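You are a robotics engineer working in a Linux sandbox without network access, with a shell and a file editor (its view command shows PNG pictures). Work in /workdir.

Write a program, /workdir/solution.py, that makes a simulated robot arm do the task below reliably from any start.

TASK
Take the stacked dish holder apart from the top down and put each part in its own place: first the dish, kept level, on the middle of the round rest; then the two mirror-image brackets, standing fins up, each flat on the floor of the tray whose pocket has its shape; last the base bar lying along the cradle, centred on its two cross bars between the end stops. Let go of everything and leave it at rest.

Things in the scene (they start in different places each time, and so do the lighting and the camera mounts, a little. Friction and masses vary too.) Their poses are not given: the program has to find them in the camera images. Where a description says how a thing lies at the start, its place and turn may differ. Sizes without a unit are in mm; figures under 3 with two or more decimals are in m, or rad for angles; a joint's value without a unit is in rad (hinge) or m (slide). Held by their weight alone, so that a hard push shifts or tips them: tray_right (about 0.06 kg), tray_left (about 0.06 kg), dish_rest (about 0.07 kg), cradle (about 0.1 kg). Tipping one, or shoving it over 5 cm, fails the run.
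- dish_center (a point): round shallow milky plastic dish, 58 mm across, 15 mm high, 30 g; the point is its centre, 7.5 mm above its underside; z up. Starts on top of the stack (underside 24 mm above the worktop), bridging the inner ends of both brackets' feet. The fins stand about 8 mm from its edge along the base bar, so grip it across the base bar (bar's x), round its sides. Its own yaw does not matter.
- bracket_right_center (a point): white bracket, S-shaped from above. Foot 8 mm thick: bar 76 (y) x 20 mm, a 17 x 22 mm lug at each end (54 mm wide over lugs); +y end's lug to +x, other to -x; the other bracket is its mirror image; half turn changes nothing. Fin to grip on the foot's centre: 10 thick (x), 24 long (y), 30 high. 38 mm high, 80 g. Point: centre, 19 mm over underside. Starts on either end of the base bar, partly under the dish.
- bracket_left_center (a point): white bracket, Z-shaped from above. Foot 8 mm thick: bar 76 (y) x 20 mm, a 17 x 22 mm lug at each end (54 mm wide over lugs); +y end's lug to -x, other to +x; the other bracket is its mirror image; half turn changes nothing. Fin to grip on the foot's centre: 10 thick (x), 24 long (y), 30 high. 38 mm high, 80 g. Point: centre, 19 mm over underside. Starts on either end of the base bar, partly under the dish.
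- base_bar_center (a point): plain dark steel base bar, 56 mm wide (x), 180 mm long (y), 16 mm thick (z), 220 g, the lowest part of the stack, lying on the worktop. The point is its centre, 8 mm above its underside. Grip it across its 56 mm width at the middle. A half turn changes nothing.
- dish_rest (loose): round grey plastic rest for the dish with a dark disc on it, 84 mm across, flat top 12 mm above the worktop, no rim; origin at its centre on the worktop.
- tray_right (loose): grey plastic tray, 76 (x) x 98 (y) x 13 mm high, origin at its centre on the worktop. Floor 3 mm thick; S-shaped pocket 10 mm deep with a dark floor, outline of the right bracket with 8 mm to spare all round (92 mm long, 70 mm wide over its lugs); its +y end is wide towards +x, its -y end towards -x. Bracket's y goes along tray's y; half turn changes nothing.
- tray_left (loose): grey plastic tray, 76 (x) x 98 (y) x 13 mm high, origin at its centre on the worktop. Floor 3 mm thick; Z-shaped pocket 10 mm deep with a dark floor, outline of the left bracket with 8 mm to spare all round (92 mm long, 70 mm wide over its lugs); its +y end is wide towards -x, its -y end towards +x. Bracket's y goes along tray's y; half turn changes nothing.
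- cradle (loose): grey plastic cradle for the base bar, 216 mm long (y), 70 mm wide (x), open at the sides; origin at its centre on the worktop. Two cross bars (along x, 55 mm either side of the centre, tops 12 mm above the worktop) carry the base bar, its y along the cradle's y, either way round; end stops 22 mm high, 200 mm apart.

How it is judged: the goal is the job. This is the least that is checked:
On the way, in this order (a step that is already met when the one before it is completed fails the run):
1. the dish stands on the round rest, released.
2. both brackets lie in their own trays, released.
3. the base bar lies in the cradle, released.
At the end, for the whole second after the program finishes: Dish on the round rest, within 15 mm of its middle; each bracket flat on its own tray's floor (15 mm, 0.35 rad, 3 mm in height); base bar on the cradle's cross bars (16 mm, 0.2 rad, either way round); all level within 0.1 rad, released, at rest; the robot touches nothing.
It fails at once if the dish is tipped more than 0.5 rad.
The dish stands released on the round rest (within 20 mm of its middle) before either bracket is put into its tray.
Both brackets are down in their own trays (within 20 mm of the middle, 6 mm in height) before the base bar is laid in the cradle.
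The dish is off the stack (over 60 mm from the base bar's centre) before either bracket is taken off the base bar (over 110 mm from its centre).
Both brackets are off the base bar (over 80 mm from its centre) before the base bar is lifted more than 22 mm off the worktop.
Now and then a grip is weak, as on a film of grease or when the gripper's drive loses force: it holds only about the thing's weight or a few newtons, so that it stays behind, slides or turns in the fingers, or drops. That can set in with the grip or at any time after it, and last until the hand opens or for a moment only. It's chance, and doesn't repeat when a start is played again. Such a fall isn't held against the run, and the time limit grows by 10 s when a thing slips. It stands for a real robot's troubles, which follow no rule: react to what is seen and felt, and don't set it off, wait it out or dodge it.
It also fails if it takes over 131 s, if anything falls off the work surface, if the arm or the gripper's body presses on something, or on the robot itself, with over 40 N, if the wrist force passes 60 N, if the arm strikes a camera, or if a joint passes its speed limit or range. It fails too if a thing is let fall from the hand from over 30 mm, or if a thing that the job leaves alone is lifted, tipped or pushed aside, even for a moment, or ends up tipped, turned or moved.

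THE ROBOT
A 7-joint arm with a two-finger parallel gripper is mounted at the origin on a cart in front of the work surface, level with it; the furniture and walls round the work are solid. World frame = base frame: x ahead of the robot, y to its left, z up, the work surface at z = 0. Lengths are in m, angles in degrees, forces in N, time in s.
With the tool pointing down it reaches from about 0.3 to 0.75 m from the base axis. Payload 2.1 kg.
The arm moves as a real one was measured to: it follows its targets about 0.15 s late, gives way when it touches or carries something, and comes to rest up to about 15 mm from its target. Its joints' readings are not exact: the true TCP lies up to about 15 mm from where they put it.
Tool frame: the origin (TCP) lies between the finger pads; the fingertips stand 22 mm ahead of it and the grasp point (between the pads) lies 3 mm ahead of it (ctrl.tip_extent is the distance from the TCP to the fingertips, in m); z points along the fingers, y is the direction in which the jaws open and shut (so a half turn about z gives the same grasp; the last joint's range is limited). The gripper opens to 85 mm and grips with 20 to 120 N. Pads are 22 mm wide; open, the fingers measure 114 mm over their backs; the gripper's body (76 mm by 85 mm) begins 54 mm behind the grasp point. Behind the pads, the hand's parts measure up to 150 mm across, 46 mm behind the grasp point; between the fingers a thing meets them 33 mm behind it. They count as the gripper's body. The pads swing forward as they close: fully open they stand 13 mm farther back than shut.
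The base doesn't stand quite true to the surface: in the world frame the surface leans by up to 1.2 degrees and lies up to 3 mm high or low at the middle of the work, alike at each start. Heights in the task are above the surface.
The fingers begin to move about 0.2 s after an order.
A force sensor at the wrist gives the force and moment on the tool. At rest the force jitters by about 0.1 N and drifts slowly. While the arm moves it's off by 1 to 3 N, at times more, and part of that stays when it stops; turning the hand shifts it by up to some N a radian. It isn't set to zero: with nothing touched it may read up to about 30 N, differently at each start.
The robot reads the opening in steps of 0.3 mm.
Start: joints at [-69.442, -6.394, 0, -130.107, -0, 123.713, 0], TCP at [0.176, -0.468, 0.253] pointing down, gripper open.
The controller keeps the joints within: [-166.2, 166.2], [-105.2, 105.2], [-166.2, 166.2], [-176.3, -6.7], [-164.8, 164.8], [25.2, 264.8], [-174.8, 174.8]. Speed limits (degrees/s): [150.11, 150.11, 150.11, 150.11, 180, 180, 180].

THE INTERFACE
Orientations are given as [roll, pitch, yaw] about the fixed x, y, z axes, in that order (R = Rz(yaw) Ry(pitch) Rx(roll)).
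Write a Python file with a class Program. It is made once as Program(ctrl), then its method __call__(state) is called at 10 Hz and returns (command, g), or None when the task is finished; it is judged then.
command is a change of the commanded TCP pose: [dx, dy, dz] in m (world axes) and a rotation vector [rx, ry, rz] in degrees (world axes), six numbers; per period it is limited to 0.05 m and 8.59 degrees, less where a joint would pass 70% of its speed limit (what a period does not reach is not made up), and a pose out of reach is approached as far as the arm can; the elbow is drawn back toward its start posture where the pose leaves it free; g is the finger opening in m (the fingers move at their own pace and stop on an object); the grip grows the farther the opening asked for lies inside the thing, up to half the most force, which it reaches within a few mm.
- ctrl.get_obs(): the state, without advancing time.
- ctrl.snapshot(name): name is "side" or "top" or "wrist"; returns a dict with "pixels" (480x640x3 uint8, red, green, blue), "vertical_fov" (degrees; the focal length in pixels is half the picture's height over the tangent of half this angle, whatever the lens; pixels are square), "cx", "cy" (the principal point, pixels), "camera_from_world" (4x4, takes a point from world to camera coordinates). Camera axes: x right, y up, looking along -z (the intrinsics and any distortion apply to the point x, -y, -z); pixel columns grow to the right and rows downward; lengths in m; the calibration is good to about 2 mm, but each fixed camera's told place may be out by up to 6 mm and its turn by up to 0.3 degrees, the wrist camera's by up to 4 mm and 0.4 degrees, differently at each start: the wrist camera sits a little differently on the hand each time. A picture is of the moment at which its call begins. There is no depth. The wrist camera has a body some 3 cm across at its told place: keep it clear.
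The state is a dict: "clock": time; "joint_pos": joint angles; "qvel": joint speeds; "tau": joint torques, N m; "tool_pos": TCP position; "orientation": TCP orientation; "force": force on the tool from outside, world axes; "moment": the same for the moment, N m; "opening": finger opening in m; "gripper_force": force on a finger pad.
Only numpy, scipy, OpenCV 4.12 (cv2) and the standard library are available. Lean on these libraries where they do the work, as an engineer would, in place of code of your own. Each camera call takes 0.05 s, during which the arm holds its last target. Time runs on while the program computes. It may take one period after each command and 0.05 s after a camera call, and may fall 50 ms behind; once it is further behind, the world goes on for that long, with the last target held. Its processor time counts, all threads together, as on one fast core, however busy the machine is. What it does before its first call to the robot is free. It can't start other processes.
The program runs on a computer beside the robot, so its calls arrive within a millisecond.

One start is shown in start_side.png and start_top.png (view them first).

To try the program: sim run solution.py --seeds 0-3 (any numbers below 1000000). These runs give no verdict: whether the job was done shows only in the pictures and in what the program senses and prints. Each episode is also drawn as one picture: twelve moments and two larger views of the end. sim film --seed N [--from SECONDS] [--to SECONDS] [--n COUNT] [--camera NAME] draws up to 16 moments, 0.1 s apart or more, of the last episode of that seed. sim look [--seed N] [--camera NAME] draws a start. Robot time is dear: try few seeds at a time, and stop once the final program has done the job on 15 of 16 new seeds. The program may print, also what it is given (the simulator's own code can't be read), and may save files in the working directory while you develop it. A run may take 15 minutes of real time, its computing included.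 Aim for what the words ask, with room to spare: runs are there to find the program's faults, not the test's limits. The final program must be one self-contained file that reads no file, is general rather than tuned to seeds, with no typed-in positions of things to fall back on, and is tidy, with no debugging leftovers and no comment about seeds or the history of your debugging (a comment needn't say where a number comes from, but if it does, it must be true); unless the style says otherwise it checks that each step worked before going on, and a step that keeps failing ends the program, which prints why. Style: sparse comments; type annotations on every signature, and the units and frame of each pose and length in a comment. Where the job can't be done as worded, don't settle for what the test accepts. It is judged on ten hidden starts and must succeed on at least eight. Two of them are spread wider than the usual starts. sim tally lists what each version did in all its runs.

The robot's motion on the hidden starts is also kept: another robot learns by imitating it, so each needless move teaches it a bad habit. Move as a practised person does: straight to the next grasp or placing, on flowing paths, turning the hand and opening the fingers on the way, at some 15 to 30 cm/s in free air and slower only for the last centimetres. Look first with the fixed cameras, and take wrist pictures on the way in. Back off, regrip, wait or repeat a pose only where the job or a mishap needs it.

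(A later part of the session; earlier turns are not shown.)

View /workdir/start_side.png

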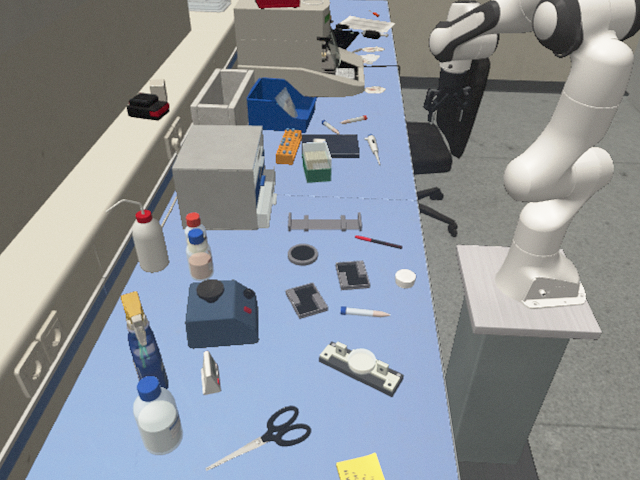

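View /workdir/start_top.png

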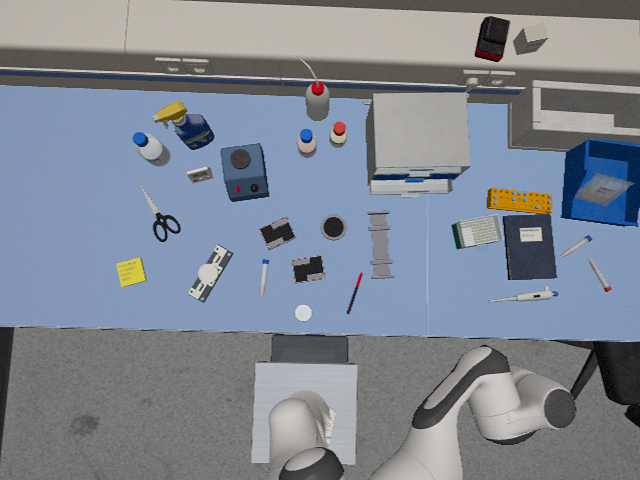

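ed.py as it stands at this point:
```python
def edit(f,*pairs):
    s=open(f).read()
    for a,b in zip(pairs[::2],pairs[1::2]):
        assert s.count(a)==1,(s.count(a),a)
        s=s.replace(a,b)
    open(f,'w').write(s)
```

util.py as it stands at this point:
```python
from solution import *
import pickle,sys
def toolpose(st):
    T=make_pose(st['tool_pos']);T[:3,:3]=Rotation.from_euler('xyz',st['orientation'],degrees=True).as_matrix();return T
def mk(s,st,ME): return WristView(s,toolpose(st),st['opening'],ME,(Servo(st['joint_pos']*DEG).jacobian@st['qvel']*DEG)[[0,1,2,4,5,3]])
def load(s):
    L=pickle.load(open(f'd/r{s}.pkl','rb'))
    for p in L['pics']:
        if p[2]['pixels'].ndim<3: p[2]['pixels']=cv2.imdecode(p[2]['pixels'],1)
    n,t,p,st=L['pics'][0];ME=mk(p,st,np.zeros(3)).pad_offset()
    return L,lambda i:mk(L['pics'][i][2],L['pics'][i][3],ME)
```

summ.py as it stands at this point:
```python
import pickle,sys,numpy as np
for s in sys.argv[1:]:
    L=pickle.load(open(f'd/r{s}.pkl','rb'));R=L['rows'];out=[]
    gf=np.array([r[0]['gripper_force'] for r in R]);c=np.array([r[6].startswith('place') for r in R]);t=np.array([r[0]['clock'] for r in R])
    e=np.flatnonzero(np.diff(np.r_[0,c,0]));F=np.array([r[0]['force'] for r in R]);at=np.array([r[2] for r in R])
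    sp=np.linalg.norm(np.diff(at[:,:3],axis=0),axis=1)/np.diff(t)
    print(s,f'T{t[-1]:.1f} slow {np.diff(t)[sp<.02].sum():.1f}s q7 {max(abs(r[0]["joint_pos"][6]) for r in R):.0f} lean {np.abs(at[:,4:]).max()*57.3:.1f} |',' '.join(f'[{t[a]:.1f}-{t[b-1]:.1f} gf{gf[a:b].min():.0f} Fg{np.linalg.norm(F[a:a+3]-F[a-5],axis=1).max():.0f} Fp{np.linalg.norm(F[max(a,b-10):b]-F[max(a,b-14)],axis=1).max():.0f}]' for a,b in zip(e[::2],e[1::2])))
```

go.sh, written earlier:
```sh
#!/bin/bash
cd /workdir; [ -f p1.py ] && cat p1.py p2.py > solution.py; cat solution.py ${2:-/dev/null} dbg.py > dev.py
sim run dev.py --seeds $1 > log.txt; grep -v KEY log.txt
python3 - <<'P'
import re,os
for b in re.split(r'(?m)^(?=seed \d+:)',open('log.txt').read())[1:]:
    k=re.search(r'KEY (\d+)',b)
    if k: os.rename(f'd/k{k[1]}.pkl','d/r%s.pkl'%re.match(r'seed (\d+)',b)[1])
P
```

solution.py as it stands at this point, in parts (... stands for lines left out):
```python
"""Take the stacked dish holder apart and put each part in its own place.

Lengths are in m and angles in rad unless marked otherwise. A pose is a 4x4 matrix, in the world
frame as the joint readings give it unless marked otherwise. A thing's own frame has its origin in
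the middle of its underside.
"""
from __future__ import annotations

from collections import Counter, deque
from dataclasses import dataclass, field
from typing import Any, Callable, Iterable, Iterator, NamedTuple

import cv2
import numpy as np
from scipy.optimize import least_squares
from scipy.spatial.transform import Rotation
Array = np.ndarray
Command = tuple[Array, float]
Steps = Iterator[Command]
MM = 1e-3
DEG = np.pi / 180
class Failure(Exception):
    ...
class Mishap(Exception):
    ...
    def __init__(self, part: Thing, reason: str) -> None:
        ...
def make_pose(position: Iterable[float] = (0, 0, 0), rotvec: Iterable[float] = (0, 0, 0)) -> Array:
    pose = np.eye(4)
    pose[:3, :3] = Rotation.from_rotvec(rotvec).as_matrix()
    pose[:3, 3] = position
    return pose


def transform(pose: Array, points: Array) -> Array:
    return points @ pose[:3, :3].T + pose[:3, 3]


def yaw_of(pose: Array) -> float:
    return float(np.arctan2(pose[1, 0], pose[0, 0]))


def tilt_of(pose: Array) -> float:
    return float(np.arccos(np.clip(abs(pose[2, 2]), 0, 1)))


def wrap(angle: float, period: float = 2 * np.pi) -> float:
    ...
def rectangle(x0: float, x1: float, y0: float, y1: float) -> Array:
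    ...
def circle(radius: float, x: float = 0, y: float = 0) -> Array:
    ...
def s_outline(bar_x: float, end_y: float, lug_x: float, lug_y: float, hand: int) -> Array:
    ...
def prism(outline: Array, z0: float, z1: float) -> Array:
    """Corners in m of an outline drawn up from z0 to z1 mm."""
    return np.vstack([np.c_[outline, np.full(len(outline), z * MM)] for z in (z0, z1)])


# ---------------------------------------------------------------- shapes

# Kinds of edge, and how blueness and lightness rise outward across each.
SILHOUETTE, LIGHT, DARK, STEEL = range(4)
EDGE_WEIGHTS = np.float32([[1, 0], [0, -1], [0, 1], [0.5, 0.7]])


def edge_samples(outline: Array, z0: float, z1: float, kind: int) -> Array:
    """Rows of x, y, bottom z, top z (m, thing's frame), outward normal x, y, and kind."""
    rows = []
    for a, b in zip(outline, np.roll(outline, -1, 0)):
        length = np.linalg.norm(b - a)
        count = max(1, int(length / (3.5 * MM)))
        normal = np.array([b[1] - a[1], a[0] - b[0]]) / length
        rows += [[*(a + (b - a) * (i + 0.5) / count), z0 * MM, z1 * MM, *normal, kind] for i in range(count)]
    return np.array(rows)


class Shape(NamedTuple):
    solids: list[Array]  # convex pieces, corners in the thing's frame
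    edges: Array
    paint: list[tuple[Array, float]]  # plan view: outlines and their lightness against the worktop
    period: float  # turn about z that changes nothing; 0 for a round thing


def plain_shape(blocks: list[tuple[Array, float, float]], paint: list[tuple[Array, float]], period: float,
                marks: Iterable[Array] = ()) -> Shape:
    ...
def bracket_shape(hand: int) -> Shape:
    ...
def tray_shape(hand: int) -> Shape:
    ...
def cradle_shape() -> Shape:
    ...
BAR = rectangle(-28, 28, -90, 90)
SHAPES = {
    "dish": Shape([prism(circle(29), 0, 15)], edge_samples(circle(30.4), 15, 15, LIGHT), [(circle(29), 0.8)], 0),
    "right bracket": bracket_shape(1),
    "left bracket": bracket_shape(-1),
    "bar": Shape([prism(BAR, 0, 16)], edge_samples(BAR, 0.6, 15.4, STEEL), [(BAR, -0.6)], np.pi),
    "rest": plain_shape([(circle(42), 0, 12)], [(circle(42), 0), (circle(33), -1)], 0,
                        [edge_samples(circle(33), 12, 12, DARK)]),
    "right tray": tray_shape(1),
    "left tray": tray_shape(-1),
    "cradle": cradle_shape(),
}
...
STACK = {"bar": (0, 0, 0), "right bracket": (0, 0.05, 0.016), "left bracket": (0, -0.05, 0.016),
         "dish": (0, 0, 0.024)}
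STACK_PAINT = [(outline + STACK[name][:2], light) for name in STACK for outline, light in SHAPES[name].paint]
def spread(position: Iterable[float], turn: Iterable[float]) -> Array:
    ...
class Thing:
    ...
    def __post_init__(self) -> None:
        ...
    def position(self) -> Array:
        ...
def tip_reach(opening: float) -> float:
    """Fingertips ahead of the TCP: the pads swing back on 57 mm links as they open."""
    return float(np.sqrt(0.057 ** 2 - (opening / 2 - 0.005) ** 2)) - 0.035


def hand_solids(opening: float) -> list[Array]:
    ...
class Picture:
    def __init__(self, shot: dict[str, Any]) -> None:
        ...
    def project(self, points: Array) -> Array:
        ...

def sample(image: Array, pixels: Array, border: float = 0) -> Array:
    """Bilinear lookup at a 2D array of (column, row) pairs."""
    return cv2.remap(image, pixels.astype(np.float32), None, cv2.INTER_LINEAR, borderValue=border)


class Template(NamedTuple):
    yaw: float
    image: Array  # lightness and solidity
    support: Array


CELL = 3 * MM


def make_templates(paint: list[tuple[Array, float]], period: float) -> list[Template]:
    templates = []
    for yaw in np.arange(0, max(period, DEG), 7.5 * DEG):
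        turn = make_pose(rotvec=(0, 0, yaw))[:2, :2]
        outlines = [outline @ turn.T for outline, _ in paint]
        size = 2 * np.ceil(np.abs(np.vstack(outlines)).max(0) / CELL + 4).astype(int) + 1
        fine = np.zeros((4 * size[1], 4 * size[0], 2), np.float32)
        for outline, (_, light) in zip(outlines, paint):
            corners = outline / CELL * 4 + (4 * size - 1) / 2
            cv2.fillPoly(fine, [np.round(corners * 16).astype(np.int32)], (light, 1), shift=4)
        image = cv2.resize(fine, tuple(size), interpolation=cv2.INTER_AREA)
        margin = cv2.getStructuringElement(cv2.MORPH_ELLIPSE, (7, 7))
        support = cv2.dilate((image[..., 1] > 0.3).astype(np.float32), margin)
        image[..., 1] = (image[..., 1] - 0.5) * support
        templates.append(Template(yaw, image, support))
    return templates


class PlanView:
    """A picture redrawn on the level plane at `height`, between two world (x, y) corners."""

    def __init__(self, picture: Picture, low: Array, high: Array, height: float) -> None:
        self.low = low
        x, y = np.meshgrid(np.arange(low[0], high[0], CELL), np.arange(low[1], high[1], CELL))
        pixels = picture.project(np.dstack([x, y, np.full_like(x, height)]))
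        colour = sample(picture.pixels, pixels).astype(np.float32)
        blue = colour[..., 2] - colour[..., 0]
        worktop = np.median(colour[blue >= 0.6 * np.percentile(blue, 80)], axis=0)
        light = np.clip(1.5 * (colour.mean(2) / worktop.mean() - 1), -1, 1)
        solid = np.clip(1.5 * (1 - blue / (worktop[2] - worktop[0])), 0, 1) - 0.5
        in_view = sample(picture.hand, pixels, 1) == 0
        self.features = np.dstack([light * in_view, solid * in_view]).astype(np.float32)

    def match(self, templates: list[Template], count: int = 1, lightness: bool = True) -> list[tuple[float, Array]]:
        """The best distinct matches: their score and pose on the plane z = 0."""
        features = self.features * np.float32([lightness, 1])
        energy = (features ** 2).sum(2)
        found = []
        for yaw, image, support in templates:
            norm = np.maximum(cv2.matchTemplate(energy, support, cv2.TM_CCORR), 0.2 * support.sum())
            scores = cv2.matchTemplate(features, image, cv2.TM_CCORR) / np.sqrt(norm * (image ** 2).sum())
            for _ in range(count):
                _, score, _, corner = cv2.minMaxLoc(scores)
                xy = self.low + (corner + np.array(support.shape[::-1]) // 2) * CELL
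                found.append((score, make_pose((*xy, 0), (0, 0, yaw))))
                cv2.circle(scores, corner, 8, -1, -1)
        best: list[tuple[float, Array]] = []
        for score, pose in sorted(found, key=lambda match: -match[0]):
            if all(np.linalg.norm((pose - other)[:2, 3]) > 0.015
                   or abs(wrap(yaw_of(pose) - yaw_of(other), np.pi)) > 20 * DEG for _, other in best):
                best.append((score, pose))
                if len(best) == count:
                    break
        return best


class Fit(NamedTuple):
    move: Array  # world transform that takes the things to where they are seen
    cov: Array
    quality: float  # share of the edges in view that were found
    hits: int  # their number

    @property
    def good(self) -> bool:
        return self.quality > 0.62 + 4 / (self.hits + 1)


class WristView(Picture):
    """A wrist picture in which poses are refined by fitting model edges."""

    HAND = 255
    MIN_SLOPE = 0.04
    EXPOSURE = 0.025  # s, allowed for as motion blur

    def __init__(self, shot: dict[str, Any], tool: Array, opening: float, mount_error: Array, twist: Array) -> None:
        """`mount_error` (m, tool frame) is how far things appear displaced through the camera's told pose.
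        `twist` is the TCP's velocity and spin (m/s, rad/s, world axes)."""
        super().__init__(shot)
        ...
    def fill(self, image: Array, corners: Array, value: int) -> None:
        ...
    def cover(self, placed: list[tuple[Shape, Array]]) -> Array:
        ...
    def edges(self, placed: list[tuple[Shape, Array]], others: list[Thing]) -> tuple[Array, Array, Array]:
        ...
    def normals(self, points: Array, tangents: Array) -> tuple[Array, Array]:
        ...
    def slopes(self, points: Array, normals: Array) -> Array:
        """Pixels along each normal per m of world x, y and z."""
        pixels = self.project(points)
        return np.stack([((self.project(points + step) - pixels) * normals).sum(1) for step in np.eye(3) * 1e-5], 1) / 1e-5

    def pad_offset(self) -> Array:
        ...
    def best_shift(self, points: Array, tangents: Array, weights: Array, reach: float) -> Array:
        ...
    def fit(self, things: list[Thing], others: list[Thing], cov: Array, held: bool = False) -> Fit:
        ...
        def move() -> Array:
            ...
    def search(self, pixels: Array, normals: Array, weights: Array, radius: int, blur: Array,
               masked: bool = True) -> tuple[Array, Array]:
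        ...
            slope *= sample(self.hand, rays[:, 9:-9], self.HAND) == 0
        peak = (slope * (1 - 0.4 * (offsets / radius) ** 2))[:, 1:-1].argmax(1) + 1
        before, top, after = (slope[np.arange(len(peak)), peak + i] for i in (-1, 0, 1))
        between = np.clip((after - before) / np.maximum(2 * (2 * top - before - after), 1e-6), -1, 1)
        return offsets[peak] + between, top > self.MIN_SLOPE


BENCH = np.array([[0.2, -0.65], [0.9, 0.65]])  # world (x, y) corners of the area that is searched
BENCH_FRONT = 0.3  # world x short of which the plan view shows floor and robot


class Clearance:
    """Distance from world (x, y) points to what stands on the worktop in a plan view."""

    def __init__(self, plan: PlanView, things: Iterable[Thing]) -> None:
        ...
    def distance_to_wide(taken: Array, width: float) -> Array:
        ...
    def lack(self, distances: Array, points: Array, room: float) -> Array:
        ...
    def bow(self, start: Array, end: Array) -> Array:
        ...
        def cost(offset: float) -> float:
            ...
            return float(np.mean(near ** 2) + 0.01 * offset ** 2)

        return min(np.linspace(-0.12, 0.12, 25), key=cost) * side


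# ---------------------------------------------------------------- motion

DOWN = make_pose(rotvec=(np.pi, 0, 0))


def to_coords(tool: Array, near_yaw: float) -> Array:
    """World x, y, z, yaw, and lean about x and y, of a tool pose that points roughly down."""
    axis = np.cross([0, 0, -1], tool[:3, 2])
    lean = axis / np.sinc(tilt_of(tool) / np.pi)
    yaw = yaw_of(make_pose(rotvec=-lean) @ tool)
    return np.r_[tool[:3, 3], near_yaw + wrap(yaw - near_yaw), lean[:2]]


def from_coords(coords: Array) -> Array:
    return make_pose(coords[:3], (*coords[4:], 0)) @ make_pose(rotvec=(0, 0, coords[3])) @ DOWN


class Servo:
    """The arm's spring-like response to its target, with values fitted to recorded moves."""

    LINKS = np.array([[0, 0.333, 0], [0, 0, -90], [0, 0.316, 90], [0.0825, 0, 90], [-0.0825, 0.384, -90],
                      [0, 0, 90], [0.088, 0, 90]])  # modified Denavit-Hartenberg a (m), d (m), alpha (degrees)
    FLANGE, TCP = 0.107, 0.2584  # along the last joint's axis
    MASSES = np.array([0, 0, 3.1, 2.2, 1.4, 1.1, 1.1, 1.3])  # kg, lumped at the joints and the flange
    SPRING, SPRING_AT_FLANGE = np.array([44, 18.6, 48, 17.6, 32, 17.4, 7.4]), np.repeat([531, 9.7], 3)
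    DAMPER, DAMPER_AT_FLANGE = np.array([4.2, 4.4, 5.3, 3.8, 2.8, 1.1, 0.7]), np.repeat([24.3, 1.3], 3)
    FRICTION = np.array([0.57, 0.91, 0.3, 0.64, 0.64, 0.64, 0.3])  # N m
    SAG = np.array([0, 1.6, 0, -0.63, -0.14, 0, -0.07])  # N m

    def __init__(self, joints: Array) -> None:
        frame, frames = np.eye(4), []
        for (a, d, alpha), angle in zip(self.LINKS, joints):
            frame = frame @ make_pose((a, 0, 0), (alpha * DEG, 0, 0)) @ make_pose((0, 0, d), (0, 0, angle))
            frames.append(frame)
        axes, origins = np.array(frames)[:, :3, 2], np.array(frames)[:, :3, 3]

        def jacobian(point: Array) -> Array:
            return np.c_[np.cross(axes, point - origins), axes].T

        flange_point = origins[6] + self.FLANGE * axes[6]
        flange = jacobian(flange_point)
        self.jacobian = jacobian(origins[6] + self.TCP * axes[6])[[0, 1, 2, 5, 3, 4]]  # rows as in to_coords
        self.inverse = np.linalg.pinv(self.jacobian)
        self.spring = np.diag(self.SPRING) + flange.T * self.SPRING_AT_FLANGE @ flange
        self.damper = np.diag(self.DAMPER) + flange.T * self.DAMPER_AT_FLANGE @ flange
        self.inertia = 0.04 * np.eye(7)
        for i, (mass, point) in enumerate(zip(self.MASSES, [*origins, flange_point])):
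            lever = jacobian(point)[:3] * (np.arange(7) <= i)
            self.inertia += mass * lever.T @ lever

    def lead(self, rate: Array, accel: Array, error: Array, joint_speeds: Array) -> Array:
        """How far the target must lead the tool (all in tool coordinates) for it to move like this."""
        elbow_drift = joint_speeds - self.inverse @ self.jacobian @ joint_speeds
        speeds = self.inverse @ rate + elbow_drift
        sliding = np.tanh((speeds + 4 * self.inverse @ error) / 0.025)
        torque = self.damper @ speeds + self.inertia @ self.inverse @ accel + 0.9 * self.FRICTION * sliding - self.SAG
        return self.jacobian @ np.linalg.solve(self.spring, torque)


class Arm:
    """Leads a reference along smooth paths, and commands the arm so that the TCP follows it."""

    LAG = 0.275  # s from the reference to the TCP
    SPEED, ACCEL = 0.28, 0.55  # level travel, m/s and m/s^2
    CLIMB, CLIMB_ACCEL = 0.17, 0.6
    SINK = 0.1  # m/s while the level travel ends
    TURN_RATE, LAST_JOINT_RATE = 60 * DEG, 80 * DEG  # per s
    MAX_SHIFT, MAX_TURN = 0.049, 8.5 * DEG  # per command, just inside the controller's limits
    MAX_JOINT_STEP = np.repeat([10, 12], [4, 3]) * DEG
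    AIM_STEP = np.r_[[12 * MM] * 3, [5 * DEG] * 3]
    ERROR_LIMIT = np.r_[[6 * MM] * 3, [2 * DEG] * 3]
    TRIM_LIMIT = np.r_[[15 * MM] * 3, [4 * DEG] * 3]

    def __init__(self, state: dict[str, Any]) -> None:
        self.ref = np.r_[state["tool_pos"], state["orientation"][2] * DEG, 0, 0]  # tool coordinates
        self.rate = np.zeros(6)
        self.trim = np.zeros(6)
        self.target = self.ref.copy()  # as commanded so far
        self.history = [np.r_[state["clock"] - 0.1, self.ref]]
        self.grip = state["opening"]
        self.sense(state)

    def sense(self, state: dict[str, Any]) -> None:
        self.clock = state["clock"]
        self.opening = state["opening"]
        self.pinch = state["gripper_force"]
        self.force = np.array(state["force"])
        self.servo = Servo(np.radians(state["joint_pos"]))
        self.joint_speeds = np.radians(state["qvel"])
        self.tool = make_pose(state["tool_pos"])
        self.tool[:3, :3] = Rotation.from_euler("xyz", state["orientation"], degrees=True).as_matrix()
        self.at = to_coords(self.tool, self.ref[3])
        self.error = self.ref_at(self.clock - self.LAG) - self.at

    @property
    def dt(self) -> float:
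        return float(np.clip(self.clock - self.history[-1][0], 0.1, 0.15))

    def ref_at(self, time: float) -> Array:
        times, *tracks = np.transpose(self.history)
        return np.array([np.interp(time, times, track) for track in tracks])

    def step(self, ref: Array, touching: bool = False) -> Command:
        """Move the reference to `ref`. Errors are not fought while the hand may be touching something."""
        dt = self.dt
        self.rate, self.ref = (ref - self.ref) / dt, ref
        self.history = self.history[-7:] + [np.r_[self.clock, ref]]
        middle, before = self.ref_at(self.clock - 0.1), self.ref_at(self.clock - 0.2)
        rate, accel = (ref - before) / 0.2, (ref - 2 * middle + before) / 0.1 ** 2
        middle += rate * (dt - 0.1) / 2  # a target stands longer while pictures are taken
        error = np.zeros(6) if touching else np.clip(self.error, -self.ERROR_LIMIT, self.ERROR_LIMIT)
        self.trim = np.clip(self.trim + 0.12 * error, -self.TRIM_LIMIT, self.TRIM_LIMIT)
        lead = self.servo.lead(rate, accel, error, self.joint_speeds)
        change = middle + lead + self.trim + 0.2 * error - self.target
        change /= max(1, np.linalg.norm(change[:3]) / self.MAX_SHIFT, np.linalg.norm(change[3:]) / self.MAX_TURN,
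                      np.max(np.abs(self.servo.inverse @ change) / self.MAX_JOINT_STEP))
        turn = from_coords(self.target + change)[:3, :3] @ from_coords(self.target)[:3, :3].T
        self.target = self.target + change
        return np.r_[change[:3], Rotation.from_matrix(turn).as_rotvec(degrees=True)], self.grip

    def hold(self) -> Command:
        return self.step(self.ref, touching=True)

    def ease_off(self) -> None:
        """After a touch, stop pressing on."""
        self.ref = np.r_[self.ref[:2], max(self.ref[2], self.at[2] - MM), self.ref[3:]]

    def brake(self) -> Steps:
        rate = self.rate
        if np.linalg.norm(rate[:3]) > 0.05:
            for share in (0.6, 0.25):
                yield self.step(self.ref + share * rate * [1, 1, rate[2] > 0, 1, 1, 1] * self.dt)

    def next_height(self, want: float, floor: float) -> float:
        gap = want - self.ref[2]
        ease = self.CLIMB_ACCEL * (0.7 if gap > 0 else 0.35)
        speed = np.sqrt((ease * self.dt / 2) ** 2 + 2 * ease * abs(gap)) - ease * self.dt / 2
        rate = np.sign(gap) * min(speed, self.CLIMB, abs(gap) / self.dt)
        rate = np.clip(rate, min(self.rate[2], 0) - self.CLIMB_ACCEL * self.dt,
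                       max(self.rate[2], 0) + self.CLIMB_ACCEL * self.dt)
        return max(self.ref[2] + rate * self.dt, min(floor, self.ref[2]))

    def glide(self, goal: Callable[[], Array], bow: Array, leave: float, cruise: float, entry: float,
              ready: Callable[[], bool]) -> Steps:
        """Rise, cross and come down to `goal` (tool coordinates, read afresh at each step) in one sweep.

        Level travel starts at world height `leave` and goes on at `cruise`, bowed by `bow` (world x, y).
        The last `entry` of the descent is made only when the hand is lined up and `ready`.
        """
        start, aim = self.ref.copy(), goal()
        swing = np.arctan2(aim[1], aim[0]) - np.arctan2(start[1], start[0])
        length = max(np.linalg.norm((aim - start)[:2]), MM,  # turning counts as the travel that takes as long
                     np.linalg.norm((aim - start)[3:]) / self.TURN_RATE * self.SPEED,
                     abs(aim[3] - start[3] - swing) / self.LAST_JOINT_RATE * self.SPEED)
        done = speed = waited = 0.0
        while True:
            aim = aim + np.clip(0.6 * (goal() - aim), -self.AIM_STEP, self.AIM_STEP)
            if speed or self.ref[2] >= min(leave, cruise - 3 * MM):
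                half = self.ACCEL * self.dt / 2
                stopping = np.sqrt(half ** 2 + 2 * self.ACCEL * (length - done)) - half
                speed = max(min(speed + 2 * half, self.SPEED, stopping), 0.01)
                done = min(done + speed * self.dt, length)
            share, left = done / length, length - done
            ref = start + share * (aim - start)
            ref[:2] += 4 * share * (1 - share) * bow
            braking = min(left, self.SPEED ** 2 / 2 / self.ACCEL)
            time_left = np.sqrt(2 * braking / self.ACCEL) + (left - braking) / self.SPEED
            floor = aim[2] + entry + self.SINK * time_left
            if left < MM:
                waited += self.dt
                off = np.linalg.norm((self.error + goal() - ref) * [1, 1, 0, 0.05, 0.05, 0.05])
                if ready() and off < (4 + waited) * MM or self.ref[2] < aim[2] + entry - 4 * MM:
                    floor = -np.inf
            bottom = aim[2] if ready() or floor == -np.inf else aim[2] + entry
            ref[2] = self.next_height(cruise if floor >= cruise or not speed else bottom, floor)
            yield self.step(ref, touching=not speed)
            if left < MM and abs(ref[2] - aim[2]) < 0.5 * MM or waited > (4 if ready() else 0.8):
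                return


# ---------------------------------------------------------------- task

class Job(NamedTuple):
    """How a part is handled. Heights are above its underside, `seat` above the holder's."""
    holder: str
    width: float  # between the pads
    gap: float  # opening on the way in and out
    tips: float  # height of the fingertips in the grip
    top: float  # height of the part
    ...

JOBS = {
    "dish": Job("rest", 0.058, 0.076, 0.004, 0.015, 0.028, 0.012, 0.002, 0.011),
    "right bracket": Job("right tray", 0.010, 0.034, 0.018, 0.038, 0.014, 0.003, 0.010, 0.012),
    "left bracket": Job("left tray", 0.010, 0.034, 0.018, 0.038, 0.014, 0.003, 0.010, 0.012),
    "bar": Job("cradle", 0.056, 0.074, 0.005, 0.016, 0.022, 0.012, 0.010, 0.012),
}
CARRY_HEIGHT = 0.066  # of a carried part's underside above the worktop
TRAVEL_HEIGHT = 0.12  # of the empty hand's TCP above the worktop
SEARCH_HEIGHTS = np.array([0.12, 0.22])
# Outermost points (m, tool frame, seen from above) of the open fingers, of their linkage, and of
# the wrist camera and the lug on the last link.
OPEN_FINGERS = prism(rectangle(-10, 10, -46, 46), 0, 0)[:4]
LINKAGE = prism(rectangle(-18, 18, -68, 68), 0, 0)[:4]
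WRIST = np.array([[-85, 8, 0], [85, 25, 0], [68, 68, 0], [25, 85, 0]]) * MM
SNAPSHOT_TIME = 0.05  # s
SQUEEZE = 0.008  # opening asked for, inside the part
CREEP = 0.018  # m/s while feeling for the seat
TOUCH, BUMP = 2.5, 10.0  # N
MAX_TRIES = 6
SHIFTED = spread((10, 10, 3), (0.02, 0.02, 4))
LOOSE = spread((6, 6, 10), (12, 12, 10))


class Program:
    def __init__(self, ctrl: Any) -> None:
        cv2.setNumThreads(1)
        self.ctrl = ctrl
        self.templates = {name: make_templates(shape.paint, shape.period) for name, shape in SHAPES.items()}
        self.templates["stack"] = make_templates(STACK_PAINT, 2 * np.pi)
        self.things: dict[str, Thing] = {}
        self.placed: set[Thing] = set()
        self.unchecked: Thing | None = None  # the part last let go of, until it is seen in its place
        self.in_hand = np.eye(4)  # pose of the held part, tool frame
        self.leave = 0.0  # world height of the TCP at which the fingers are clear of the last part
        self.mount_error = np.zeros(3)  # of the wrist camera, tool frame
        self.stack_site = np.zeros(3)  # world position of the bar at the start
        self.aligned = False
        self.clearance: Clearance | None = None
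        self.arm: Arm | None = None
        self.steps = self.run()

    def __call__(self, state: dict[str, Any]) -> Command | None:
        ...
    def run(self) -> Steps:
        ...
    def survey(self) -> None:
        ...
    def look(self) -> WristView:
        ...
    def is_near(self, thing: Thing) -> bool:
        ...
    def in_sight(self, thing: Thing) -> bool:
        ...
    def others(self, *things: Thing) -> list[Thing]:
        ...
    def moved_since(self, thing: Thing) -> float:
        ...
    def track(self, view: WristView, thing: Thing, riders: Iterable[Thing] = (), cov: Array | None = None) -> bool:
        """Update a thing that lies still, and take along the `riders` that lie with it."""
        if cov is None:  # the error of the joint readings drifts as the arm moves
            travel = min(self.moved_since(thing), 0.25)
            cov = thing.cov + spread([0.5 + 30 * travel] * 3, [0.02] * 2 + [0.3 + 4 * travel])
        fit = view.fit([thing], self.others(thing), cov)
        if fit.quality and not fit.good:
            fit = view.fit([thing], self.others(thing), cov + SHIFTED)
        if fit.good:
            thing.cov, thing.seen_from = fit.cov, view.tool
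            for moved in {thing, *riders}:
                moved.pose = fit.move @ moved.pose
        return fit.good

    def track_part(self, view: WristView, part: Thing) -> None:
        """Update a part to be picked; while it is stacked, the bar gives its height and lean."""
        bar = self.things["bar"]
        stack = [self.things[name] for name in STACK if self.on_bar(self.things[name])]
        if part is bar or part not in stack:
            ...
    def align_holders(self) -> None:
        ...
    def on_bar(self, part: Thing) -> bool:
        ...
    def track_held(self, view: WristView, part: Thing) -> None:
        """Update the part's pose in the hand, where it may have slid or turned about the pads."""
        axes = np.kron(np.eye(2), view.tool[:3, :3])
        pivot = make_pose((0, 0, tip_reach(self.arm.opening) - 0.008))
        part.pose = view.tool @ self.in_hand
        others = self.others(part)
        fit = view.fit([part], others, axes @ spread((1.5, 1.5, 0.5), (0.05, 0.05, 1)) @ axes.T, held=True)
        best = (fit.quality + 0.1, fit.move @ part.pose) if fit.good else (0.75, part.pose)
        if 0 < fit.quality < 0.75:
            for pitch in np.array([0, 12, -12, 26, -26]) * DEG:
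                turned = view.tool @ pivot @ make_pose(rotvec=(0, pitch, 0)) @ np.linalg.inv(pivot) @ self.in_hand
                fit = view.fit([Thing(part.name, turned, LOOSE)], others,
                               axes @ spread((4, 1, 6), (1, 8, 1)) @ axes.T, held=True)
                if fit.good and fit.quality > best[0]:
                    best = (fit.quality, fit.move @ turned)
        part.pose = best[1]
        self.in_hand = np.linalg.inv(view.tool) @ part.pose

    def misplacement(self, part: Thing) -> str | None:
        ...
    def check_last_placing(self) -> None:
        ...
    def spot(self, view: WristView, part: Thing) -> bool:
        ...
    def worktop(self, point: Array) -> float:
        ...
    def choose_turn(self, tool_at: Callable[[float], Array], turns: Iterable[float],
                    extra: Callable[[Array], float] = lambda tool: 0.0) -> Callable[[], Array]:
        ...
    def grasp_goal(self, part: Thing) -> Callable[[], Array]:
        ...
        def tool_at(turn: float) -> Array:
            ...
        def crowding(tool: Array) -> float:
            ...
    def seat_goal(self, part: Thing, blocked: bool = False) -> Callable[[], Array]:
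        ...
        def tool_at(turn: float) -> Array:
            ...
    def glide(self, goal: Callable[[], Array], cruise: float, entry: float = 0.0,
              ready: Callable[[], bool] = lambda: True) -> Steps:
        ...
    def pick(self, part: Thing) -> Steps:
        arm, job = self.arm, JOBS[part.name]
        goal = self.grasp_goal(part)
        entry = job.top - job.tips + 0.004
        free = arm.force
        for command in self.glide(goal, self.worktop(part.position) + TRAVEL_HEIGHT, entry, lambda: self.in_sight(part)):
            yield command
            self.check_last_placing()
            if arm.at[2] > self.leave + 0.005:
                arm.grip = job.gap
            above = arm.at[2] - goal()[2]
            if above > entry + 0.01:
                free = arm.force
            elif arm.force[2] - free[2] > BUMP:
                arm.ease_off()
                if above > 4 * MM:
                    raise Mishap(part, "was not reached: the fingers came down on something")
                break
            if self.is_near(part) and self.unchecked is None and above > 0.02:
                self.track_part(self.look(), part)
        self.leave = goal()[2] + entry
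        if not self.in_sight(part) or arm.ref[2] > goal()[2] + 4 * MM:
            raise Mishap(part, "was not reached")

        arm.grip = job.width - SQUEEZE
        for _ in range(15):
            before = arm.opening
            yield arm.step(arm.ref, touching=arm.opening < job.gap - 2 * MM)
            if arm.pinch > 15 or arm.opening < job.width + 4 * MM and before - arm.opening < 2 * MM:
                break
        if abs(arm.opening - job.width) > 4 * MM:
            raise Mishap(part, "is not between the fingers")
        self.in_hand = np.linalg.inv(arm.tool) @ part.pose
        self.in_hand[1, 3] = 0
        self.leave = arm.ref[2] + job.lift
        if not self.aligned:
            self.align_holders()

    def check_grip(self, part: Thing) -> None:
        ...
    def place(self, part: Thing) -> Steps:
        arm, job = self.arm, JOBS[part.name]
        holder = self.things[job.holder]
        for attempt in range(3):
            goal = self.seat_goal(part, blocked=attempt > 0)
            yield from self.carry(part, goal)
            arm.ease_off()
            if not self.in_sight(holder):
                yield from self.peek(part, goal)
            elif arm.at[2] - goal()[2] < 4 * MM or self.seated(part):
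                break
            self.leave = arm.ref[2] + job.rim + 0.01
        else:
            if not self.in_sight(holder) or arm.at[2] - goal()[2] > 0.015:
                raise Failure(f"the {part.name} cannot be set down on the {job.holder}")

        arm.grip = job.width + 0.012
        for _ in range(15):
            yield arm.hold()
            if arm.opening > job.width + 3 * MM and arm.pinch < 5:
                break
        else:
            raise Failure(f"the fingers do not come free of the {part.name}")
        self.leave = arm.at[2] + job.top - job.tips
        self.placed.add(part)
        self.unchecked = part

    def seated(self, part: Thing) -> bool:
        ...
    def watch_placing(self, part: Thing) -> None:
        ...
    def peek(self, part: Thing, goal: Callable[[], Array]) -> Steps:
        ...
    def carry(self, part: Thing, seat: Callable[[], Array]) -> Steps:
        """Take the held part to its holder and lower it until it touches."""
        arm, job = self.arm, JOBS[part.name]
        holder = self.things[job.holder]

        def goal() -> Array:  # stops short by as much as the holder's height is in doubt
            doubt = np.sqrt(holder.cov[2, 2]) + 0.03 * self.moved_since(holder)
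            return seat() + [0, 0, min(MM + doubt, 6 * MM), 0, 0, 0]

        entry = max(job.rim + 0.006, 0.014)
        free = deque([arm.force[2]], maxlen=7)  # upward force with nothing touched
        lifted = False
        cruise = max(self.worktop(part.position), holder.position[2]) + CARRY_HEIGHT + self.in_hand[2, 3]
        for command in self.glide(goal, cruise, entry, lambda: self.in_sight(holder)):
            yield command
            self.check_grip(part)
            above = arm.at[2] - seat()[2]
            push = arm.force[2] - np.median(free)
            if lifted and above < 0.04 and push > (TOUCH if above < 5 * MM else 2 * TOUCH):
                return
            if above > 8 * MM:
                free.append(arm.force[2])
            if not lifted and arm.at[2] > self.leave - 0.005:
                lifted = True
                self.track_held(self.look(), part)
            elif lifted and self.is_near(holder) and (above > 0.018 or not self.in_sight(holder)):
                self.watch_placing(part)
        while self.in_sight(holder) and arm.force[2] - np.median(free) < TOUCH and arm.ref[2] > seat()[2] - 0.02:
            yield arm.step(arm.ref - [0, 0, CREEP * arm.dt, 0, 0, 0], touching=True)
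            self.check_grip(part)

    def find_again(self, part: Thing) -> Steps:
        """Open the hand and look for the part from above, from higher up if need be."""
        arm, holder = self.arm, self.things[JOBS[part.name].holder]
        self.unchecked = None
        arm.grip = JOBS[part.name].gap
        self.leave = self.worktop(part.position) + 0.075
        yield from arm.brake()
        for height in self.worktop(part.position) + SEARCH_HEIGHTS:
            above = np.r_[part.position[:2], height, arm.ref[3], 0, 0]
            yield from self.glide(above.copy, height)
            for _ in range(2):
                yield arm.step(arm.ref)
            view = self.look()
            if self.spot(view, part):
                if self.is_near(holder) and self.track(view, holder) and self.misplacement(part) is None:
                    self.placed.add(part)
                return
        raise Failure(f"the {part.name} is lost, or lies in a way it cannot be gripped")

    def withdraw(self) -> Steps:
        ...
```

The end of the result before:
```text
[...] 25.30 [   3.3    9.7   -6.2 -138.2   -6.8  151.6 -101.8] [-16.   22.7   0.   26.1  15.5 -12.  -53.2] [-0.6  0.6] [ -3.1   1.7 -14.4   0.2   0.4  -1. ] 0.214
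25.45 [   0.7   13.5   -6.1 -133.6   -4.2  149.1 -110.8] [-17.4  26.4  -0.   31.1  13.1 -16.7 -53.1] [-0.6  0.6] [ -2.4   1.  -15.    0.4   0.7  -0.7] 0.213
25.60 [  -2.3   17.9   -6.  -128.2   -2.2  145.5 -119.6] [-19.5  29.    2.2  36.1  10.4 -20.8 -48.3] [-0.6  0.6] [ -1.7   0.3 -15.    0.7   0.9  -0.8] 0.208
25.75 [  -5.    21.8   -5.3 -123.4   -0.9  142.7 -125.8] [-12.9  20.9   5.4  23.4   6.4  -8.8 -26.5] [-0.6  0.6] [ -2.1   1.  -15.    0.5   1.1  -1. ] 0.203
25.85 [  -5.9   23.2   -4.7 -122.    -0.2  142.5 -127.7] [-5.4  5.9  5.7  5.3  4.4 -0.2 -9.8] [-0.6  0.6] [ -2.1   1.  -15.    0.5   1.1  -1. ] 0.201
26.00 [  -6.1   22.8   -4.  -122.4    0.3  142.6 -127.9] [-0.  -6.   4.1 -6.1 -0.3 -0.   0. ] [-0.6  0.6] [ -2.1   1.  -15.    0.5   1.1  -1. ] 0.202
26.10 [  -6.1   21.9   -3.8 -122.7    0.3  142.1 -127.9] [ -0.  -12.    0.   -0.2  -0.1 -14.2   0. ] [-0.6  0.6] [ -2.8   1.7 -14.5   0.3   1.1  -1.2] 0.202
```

```bash
cd /workdir && cat > e.py <<'P'
from ed import edit
edit('p1.py','''    hits: int  # their number

''','''    hits: int  # their number

    @property
    def score(self) -> float:
        """Edges found, less edges missed."""
        return self.hits * (2 - 1 / self.quality) if self.hits else -np.inf

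''',
'''        return np.stack([((self.project(points + step) - pixels) * normals).sum(1) for step in np.eye(3) * 1e-5], 1) / 1e-5
''','''        shifts = np.stack([self.project(points + step) - pixels for step in np.eye(3) * 1e-5], 1)
        return (shifts * normals[:, None]).sum(2) / 1e-5
''')
edit('p2.py','''        best = (fit.quality + 0.1, fit.move @ part.pose) if fit.good else (0.75, part.pose)
        if 0 < fit.quality < 0.75:
            for pitch in np.array([0, 12, -12, 26, -26]) * DEG:
                turned = view.tool @ pivot @ make_pose(rotvec=(0, pitch, 0)) @ np.linalg.inv(pivot) @ self.in_hand
                fit = view.fit([Thing(part.name, turned, LOOSE)], others,
                               axes @ spread((4, 1, 6), (1, 8, 1)) @ axes.T, held=True)
                if fit.good and fit.quality > best[0]:
                    best = (fit.quality, fit.move @ turned)
        part.pose = best[1]
        self.in_hand''','''        if fit.good:
            part.pose = fit.move @ part.pose
        if 0 < fit.quality < 0.8:
            to_beat = max(fit.score + 12, 24)
            for pitch in np.array([0, 12, -12] + [26, -26] * (part.name != "dish")) * DEG:
                turned = view.tool @ pivot @ make_pose(rotvec=(0, pitch, 0)) @ np.linalg.inv(pivot) @ self.in_hand
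                fit = view.fit([Thing(part.name, turned, LOOSE)], others,
                               axes @ spread((4, 1, 6), (1, 8, 1)) @ axes.T, held=True)
                if fit.quality > 0.85 and fit.score > to_beat:
                    to_beat, part.pose = fit.score, fit.move @ turned
        self.in_hand''',
'''        change /= max(1, np.linalg.norm(change[:3]) / self.MAX_SHIFT, np.linalg.norm(change[3:]) / self.MAX_TURN,
                      np.max(np.abs(self.servo.inverse @ change) / self.MAX_JOINT_STEP))
''','''        self.overload = max(np.linalg.norm(change[:3]) / self.MAX_SHIFT, np.linalg.norm(change[3:]) / self.MAX_TURN,
                            np.max(np.abs(self.servo.inverse @ change) / self.MAX_JOINT_STEP), 1)
        change /= self.overload
''',
'''        self.grip = state["opening"]
''','''        self.overload = 1.0  # by what factor the last command had to be cut
        self.grip = state["opening"]
''',
'min(speed + 2 * half, self.SPEED, stopping)','min(speed + 2 * half, self.SPEED / self.overload, stopping)',
'60 * DEG, 80 * DEG','55 * DEG, 75 * DEG',
'''        self.leave = arm.at[2] + job.top - job.tips
''','''        slid = max(goal()[2] - arm.at[2], 0)  # up between weak fingers, after it touched
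        part.pose = make_pose((0, 0, slid)) @ arm.tool @ self.in_hand
        self.leave = arm.at[2] + slid + job.top - job.tips
''',
'''        while self.in_sight(holder) and arm.force[2] - np.median(free) < TOUCH and arm.ref[2] > seat()[2] - 0.02:
''','''        while self.in_sight(holder) and arm.force[2] - np.median(free) < TOUCH:
            if arm.at[2] < seat()[2] - 3 * MM or arm.ref[2] < seat()[2] - 0.02:
                return  # a weak grip passes on too little force to feel the seat
''',
'''        for height in self.worktop(part.position) + SEARCH_HEIGHTS:
            above = np.r_[part.position[:2], height, arm.ref[3], 0, 0]
            yield from self.glide(above.copy, height)
''','''        for back, height in SEARCH_POSTS:
            post = np.r_[part.position[:2] + back * arm.tool[:2, 0], self.worktop(part.position) + height,
                         arm.ref[3], 0, 0]
            yield from self.glide(post.copy, post[2])
''',
'SEARCH_HEIGHTS = np.array([0.12, 0.22])','SEARCH_POSTS = ((0.0, 0.12), (0.07, 0.22))  # TCP from a lost part: m along tool x, and m above the worktop',
'''        for command in self.glide(goal, self.worktop(part.position) + TRAVEL_HEIGHT, entry, lambda: self.in_sight(part)):
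''','''        cruise = self.worktop(part.position) + TRAVEL_HEIGHT
        for command in self.glide(goal, cruise, entry, lambda: self.in_sight(part)):
''')
P
python3 e.py; cat p1.py p2.py > solution.py; python3 - <<'P'
from util import *
L,V=load(19);v=V(26);print(np.linalg.inv(v.tool)@np.r_[v.eye,1], v.project(transform(v.tool,np.array([[0,0,.12],[-.05,0,.12],[.05,0,.12]]))))
P
./go.sh 17,20 inj.py
```

```text
[-0.07199413  0.00629768 -0.12225436  1.        ] [[333.71810758 243.31428231]
 [334.33549474 174.46494221]
 [333.1664775  304.83057214]]
seed 17: ran (36.58 s, 0.97 s of it while the program computed)
  peaks (forces smoothed over 0.04 s; joint_speed as a share of its limit): {'wrist_N': 11.9, 'joint_speed': 0.7}
  printed:
    INJECT {np.str_('dish'): 5, np.str_('right bracket'): 5}
    5.1 drop dish
    Trying again: the dish slipped out of the fingers.
    12.5 lie dish: [ 0.   0.2 -0.2] yaw 0.0 tilt 0.7 q 1.00/49
    17.8 lie left bracket: [-1.2  1.7  0.1] yaw 0.3 tilt 2.2 q 0.86/60
    20.1 drop right bracket
    Trying again: the right bracket slipped out of the fingers.
    28.4 lie right bracket: [-1.4 -0.2  1.8] yaw -0.1 tilt 2.1 q 0.94/68
    34.8 lie bar: [-0.  -2.4 -1.3] yaw -0.7 tilt 0.5 q 0.97/95
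    All four parts are in their places.
seed 20: ran (34.23 s, 0.92 s of it while the program computed)
  peaks (forces smoothed over 0.04 s; joint_speed as a share of its limit): {'wrist_N': 10.55, 'joint_speed': 0.46}
  printed:
    INJECT {np.str_('dish'): 2, np.str_('left bracket'): 0}
    3.7 drop dish
    Trying again: the dish slipped out of the fingers.
    10.5 lie dish: [ 0.1 -0.3  0.1] yaw -0.0 tilt 0.7 q 1.00/49
    16.1 lie right bracket: [ 0.2 -1.4  0.8] yaw -0.4 tilt 3.2 q 0.88/64
    18.8 drop left bracket
    Trying again: the left bracket slipped out of the fingers.
    25.2 lie left bracket: [ 2.2 -1.7 -0.3] yaw 1.0 tilt 2.9 q 0.89/68
    32.4 lie bar: [-1.4 -4.3  1. ] yaw 0.6 tilt 1.5 q 0.95/92
    All four parts are in their places.
seed 17 drawn, picture: /workdir/pics/film_55_17.png
seed 20 drawn, picture: /workdir/pics/film_55_20.png
2 run
```

```bash
cd /workdir && cat > e.py <<'P'
from ed import edit
edit('p1.py',
'''Lengths are in m and angles in rad unless marked otherwise. A pose is a 4x4 matrix, in the world
frame as the joint readings give it unless marked otherwise. A thing's own frame has its origin in
the middle of its underside.
''','''Unless marked otherwise, lengths are in m, angles in rad, and points and poses (4x4 matrices) in the
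world frame as the joint readings give it. A thing's own frame has its origin in the middle of its
underside. "Tool coordinates" are the TCP's world x, y, z (m), yaw, and lean about x and y (rad).
''',
'''# Kinds of edge, and''','''# Sizes in this section are in mm, in each thing's own frame; the shapes made from them are in m.
# Kinds of edge, and''',
'convex pieces, corners in the thing\'s frame','convex pieces, by their corners (m, thing\'s frame)',
"plan view: outlines and their","plan view: outlines (m, thing's frame) and their",
'''    pose: Array
    cov: Array  # of its position and its turn about its own origin, world axes
    seen_from: Array | None = None  # tool pose at''','''    pose: Array  # m, world frame
    cov: Array  # of its position (m) and its turn (rad) about its own origin, world axes
    seen_from: Array | None = None  # tool pose (m, world frame) at''',
'"""Fingertips ahead of the TCP: the','"""Fingertips ahead of the TCP (m, tool z): the',
'''    yaw: float
    image''','''    yaw: float  # rad, about world z
    image''',
'CELL = 3 * MM\n','CELL = 3 * MM  # side of a plan view\'s pixel on the worktop\n',
'''# world transform that takes the things to where they are seen
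    cov: Array
''','''# transform (m, world frame) that takes the things to where they are seen
    cov: Array  # as in Thing
''',
'''    HAND = 255
    MIN_SLOPE = 0.04
''','''    HAND = 255  # mask value
    MIN_SLOPE = 0.04  # least rise in the layers that counts as an edge
''')
edit('p2.py',
'# world (x, y) corners of the area','# m, world (x, y) corners of the area',
'# world x short of which','# m, world x short of which',
'DOWN = make_pose(rotvec=(np.pi, 0, 0))','DOWN = make_pose(rotvec=(np.pi, 0, 0))  # turns the tool\'s z against that of the world or a thing',
'"""World x, y, z, yaw, and lean about x and y, of a tool pose that points roughly down."""','"""Tool coordinates of a tool pose (m, world frame) that points roughly down."""',
"# along the last joint's axis","# m, along the last joint's axis",
'''    SPRING, SPRING_AT''','''    # Per joint (N m/rad, N m s/rad), and along and about the world axes at the flange (SI units).
    SPRING, SPRING_AT''',
'CLIMB, CLIMB_ACCEL = 0.17, 0.6','CLIMB, CLIMB_ACCEL = 0.17, 0.6  # along world z, m/s and m/s^2',
'''np.repeat([10, 12], [4, 3]) * DEG
''','''np.repeat([10, 12], [4, 3]) * DEG
    # In tool coordinates: a goal's shift per step, the error that is acted on, and its running sum.
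''',
'''        self.grip = state["opening"]
''','''        self.grip = state["opening"]  # m, the opening asked for
''',
"Heights are above its underside, `seat` above the holder's.","Lengths in m; heights are above its underside, `seat` above the holder's.",
"# of a carried part's underside above","# m, of a carried part's underside above",
"# of the empty hand's TCP above","# m, of the empty hand's TCP above",
"# opening asked for, inside the part","# m by which the opening asked for lies inside the part",
'''SHIFTED = spread((10, 10, 3), (0.02, 0.02, 4))
LOOSE = spread((6, 6, 10), (12, 12, 10))
''','''SHIFTED = spread((10, 10, 3), (0.02, 0.02, 4))  # doubt about a thing that may have slid (world axes)
LOOSE = spread((6, 6, 10), (12, 12, 10))  # and about one that has fallen
''',
'# pose of the held part, tool frame','# pose of the held part (m, tool frame)',
'# world height of the TCP at which','# m, world height of the TCP at which',
'# of the wrist camera, tool frame','# of the wrist camera (m, tool frame)',
'# world position of the bar at the start','# position of the bar at the start (m, world frame)',
'''        self.aligned = False
''','''        self.aligned = False
''')
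P
python3 e.py; cat p1.py p2.py > solution.py; awk 'length>120{print FILENAME": "FNR}' solution.py; python3 -m pyflakes solution.py 2>&1|head; python3 - <<'P'
import ast
t=ast.parse(open('/workdir/solution.py').read())
for n in ast.walk(t):
    if isinstance(n,ast.FunctionDef):
        if n.returns is None or any(a.annotation is None and a.arg!='self' for a in n.args.args+([n.args.vararg] if n.args.vararg else [])): print(n.name)
P
./go.sh 100-105; python3 summ.py 100 101 102 103 104 105
```

```text
seed 100: ran (27.17 s, 0.82 s of it while the program computed)
  peaks (forces smoothed over 0.04 s; joint_speed as a share of its limit): {'wrist_N': 11.61, 'joint_speed': 0.41}
  printed:
    7.9 lie dish: [0.  0.3 1.1] yaw 0.0 tilt 1.4 q 1.00/46
    12.9 lie right bracket: [ 0.8 -1.5  0.8] yaw 0.3 tilt 2.9 q 0.87/61
    18.8 lie left bracket: [-1.2  0.1  0.7] yaw -0.3 tilt 2.7 q 0.86/59
    25.5 lie bar: [-2.1 -1.  -0.6] yaw 0.3 tilt 1.0 q 0.92/88
    All four parts are in their places.
seed 101: ran (28.17 s, 0.77 s of it while the program computed)
  peaks (forces smoothed over 0.04 s; joint_speed as a share of its limit): {'wrist_N': 10.79, 'joint_speed': 0.47}
  printed:
    6.8 lie dish: [ 0.9 -0.9  0.3] yaw -0.0 tilt 0.9 q 1.00/49
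    12.7 lie left bracket: [-0.5 -2.5  0.7] yaw -0.3 tilt 1.8 q 0.88/61
    19.6 lie right bracket: [-0.7 -1.5  0.6] yaw -0.0 tilt 2.3 q 0.87/61
    26.5 lie bar: [-2.  -2.   0.7] yaw 0.1 tilt 1.3 q 0.96/93
    All four parts are in their places.
seed 102: ran (29.01 s, 0.81 s of it while the program computed)
  peaks (forces smoothed over 0.04 s; joint_speed as a share of its limit): {'wrist_N': 10.95, 'joint_speed': 0.4}
  printed:
    8.6 lie dish: [ 2.5 -1.2  0.1] yaw 0.0 tilt 0.7 q 1.00/46
    14.3 lie left bracket: [ 1.2 -0.3  1.4] yaw -0.7 tilt 2.4 q 0.88/60
    20.5 lie right bracket: [1.4 0.1 1.2] yaw 0.1 tilt 3.3 q 0.90/64
    27.4 lie bar: [ 0.  -1.4 -1.7] yaw -0.2 tilt 0.8 q 0.97/96
    All four parts are in their places.
seed 103: ran (27.85 s, 0.8 s of it while the program computed)
  peaks (forces smoothed over 0.04 s; joint_speed as a share of its limit): {'wrist_N': 11.75, 'joint_speed': 0.28}
  printed:
    6.8 lie dish: [ 2.5 -1.6 -0.1] yaw 0.0 tilt 1.3 q 1.00/48
    12.3 lie left bracket: [1.3 1.5 0.1] yaw -0.0 tilt 2.0 q 0.90/62
    18.7 lie right bracket: [0.7 2.2 0.3] yaw 0.1 tilt 2.8 q 0.97/68
    26.2 lie bar: [-1.5 -2.6  0.6] yaw -0.2 tilt 1.1 q 0.97/93
    All four parts are in their places.
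seed 104: ran (29.51 s, 0.76 s of it while the program computed)
  peaks (forces smoothed over 0.04 s; joint_speed as a share of its limit): {'wrist_N': 9.78, 'joint_speed': 0.51}
  printed:
    8.3 lie dish: [ 2.6 -1.  -0.1] yaw -0.0 tilt 0.4 q 1.00/49
    14.5 lie right bracket: [ 0.3 -0.3  0.5] yaw -0.1 tilt 2.8 q 0.89/65
    21.0 lie left bracket: [-1.  -1.9 -0.6] yaw 0.3 tilt 3.2 q 0.87/65
    27.9 lie bar: [-0.5 -2.5 -1.2] yaw -0.1 tilt 0.8 q 0.94/100
    All four parts are in their places.
seed 105: ran (27.87 s, 0.78 s of it while the program computed)
  peaks (forces smoothed over 0.04 s; joint_speed as a share of its limit): {'wrist_N': 11.15, 'joint_speed': 0.49}
  printed:
    7.5 lie dish: [ 1.  -0.   0.6] yaw 0.0 tilt 0.9 q 1.00/49
    12.6 lie right bracket: [-1.8  0.3  1.4] yaw 0.1 tilt 2.7 q 0.97/65
    19.2 lie left bracket: [-0.8  0.   1.1] yaw -0.3 tilt 1.8 q 0.88/57
    26.2 lie bar: [-1.3 -1.6 -1.5] yaw 0.3 tilt 0.7 q 0.96/91
    All four parts are in their places.
seed 100 drawn, picture: /workdir/pics/film_61_100.png
seed 101 drawn, picture: /workdir/pics/film_61_101.png
seed 102 drawn, picture: /workdir/pics/film_61_102.png
seed 103 drawn, picture: /workdir/pics/film_61_103.png
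seed 104 drawn, picture: /workdir/pics/film_61_104.png
seed 105 drawn, picture: /workdir/pics/film_61_105.png
6 run
100 T25.8 slow 6.0s q7 78 lean 1.2 | [4.6-7.2 gf64 Fg1 Fp5] [9.8-12.2 gf60 Fg2 Fp6] [15.0-18.1 gf61 Fg2 Fp8] [21.3-24.9 gf67 Fg4 Fp4]
101 T26.8 slow 5.9s q7 145 lean 1.5 | [3.4-6.2 gf64 Fg1 Fp7] [8.8-12.1 gf60 Fg2 Fp9] [15.7-18.9 gf59 Fg2 Fp9] [21.9-25.9 gf63 Fg2 Fp5]
102 T27.6 slow 6.2s q7 93 lean 1.1 | [5.0-8.1 gf63 Fg2 Fp6] [11.0-13.6 gf60 Fg1 Fp8] [16.5-19.9 gf60 Fg2 Fp6] [23.1-26.8 gf67 Fg2 Fp6]
103 T26.4 slow 6.0s q7 86 lean 1.0 | [3.1-6.1 gf2 Fg2 Fp9] [8.8-11.7 gf59 Fg2 Fp6] [14.7-18.0 gf59 Fg2 Fp5] [21.3-25.6 gf68 Fg3 Fp4]
104 T28.1 slow 6.1s q7 103 lean 0.7 | [4.9-7.7 gf63 Fg2 Fp9] [10.6-13.9 gf59 Fg2 Fp7] [17.2-20.3 gf60 Fg2 Fp5] [23.4-27.3 gf67 Fg3 Fp10]
105 T26.5 slow 6.3s q7 133 lean 1.1 | [4.7-7.0 gf63 Fg2 Fp9] [9.2-12.0 gf60 Fg3 Fp8] [15.2-18.6 gf60 Fg2 Fp6] [21.9-25.6 gf67 Fg4 Fp6]
```

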